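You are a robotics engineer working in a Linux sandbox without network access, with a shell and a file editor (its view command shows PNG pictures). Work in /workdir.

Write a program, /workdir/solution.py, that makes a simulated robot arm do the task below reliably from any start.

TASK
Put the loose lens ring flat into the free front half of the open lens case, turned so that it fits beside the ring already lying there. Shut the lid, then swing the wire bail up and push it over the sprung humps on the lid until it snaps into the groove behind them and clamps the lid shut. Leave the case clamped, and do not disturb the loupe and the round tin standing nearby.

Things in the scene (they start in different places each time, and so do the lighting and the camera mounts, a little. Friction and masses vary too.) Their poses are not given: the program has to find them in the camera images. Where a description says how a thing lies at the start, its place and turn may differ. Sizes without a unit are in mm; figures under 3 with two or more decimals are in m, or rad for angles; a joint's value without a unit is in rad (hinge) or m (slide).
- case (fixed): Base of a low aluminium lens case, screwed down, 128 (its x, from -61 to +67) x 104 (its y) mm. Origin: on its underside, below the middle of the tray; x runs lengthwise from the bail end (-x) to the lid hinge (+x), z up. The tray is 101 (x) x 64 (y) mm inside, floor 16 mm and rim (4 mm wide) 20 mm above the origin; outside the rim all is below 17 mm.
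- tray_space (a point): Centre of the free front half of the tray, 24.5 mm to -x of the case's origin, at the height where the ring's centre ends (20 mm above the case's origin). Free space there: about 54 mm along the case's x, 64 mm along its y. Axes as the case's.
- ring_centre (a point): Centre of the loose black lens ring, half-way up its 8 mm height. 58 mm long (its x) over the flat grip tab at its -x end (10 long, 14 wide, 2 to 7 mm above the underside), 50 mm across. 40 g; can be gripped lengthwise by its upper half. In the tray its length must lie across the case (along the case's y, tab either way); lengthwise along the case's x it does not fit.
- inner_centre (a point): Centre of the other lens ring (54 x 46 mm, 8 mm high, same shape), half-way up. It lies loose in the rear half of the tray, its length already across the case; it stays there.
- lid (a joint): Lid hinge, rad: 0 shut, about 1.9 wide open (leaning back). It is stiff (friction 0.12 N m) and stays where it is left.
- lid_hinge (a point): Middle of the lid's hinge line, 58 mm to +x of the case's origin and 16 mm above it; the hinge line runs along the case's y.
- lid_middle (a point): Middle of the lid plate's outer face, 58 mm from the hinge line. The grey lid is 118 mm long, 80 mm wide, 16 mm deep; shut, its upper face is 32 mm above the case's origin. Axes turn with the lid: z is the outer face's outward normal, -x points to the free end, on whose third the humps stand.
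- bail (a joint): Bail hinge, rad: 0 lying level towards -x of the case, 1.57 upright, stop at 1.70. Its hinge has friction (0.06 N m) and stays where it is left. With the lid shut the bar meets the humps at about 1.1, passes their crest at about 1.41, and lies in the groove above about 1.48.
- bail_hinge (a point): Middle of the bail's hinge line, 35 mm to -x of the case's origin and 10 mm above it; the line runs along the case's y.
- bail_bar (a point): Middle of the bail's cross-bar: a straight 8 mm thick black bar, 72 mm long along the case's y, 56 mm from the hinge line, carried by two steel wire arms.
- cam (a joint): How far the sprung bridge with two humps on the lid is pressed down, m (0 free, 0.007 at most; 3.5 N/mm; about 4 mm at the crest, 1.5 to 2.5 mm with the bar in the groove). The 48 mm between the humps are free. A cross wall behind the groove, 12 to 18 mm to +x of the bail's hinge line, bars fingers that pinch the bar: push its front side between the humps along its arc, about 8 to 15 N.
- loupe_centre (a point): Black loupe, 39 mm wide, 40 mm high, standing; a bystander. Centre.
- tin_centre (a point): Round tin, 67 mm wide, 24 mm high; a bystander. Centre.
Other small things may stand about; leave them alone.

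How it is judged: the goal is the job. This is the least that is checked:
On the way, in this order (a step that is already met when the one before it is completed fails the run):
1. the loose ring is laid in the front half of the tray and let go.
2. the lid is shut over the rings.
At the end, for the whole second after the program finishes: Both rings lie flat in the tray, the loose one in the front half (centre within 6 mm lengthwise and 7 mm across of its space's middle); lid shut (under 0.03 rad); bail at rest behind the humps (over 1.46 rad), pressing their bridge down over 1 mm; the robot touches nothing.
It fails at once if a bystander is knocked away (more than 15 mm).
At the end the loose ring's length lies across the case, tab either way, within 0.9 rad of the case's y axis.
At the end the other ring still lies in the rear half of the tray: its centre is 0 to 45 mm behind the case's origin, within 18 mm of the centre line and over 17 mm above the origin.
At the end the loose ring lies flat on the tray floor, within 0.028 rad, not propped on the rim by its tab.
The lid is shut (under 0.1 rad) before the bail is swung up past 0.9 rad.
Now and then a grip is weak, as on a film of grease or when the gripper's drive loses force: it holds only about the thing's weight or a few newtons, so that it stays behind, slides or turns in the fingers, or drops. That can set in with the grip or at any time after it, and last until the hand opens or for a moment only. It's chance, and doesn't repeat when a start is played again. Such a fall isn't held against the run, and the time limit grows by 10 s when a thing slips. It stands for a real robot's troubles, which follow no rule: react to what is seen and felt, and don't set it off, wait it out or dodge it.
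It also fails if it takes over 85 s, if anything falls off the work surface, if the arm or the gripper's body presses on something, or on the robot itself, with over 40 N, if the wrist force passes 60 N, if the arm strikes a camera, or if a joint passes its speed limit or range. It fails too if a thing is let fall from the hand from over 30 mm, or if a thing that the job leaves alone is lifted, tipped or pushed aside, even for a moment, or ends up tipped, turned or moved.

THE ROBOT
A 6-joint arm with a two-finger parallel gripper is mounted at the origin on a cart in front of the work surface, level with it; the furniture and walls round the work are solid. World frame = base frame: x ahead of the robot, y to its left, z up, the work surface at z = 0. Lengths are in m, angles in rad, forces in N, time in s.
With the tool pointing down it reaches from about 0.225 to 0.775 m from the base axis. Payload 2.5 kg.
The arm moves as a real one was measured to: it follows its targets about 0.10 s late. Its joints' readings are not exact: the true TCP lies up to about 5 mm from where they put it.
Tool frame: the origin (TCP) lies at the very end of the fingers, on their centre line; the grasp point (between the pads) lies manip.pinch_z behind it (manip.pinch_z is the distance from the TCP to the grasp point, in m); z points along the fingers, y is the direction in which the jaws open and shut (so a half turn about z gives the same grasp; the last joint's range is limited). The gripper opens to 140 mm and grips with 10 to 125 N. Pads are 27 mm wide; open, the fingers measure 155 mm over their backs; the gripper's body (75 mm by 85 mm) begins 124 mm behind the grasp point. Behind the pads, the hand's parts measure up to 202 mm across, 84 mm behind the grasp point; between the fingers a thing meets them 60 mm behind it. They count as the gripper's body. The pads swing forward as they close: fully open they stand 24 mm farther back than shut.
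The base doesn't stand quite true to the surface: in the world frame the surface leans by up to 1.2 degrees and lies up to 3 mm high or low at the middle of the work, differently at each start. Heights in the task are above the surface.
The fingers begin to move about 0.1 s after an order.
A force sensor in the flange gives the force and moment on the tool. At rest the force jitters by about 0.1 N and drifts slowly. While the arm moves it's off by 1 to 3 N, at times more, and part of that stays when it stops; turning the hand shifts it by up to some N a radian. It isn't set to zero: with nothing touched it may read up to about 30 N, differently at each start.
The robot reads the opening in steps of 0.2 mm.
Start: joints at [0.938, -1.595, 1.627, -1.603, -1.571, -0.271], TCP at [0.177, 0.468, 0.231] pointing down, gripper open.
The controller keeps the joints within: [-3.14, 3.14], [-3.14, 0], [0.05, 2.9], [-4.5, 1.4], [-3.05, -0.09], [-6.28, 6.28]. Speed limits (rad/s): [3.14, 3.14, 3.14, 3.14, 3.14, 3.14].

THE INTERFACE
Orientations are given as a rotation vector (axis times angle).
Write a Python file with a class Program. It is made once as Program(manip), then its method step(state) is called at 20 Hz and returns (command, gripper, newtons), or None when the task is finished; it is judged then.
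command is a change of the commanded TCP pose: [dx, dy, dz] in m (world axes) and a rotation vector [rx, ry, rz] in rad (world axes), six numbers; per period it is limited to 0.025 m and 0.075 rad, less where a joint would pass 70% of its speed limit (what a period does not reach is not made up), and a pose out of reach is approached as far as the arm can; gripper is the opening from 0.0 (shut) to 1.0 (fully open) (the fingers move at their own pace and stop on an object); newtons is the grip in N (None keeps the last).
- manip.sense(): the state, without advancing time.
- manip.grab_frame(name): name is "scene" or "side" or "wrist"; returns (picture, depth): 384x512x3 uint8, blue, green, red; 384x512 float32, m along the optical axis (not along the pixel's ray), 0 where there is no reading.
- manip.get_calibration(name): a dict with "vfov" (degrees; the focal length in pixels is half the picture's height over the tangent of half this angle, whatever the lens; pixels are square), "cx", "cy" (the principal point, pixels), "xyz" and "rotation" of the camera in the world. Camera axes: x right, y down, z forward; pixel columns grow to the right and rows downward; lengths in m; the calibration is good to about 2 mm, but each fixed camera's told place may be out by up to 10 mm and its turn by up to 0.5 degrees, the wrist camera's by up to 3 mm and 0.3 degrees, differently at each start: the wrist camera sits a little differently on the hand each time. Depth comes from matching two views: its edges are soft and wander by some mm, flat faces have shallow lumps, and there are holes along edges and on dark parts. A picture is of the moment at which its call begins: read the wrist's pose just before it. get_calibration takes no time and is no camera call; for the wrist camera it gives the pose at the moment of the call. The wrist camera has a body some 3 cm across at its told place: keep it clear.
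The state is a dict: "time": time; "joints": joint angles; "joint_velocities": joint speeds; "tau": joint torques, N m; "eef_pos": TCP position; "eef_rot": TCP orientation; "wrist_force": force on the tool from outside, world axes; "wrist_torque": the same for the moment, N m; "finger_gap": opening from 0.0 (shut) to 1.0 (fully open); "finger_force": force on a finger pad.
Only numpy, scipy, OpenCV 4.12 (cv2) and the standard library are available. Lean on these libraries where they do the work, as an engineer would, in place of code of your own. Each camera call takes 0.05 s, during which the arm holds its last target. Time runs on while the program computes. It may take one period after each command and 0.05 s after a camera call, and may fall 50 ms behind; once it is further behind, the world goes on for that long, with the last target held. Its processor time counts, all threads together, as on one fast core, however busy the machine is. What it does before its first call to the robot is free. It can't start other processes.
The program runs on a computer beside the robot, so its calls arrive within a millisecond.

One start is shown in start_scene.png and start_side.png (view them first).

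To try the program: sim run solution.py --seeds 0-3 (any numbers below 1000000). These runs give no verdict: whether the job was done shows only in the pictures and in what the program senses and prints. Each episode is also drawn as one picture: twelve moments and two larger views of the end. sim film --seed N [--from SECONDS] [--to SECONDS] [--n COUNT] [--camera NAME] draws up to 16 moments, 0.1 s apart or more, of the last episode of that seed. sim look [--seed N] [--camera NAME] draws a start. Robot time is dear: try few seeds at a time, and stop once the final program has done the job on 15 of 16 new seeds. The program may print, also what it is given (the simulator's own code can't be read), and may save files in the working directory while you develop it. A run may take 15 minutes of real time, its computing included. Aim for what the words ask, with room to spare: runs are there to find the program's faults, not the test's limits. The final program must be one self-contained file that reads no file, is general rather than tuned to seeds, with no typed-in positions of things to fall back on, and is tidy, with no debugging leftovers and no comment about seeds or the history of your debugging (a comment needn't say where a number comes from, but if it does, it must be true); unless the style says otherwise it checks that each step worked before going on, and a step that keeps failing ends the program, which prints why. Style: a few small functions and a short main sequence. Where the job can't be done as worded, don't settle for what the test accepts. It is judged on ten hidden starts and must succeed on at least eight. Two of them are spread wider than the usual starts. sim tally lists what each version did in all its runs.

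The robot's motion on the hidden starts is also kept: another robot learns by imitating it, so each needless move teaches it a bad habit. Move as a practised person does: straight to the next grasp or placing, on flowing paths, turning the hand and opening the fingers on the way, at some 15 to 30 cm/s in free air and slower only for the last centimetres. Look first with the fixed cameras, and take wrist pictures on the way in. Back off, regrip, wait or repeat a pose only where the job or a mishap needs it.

View /workdir/start_scene.png

View /workdir/start_side.png

```bash
cd /workdir; ls -la; sim --help; nproc; python3 -c "import numpy,scipy,cv2;print(numpy.__version__,scipy.__version__,cv2.__version__)"; python3 -c "import matplotlib"
```

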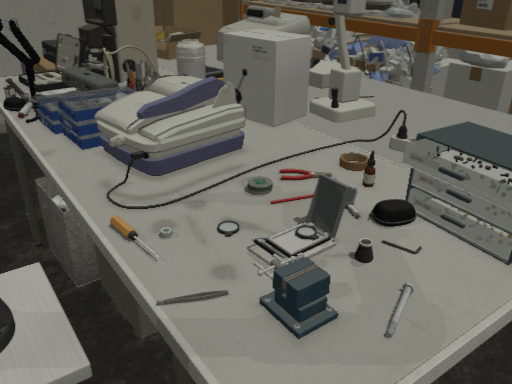

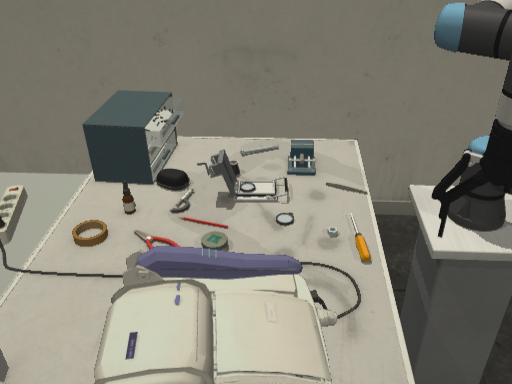

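```text
total 492
drwxr-xr-x  3 agent agent   4096 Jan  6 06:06 .
drwxr-xr-x 23 root  root    4096 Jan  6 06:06 ..
drwxr-xr-x  2 agent agent   4096 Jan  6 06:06 pics
-rw-r--r--  1 agent agent 277038 Jan  1  1970 start_scene.png
-rw-r--r--  1 agent agent 211285 Jan  1  1970 start_side.png
usage: sim [-h] {run,look,film,tally} ...

positional arguments:
  {run,look,film,tally}

options:
  -h, --help            show this help message and exit
4
2.3.5 1.16.1 4.12.0
Traceback (most recent call last):
  File "<string>", line 1, in <module>
    import matplotlib
ModuleNotFoundError: No module named 'matplotlib'
```

```bash
cd /workdir; for c in run look film tally; do sim $c --help; done; ls pics; sim tally
```

```text
usage: sim run [-h] [--seeds SEEDS] [--film] program

positional arguments:
  program

options:
  -h, --help     show this help message and exit
  --seeds SEEDS
  --film
usage: sim look [-h] [--seed SEED] [--camera CAMERA]

options:
  -h, --help       show this help message and exit
  --seed SEED
  --camera CAMERA
usage: sim film [-h] [--seed SEED] [--from START] [--to STOP] [--n N]
                [--camera CAMERA]

options:
  -h, --help       show this help message and exit
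  --seed SEED
  --from START
  --to STOP
  --n N
  --camera CAMERA
usage: sim tally [-h] [program]

positional arguments:
  program

options:
  -h, --help  show this help message and exit
no runs yet
```

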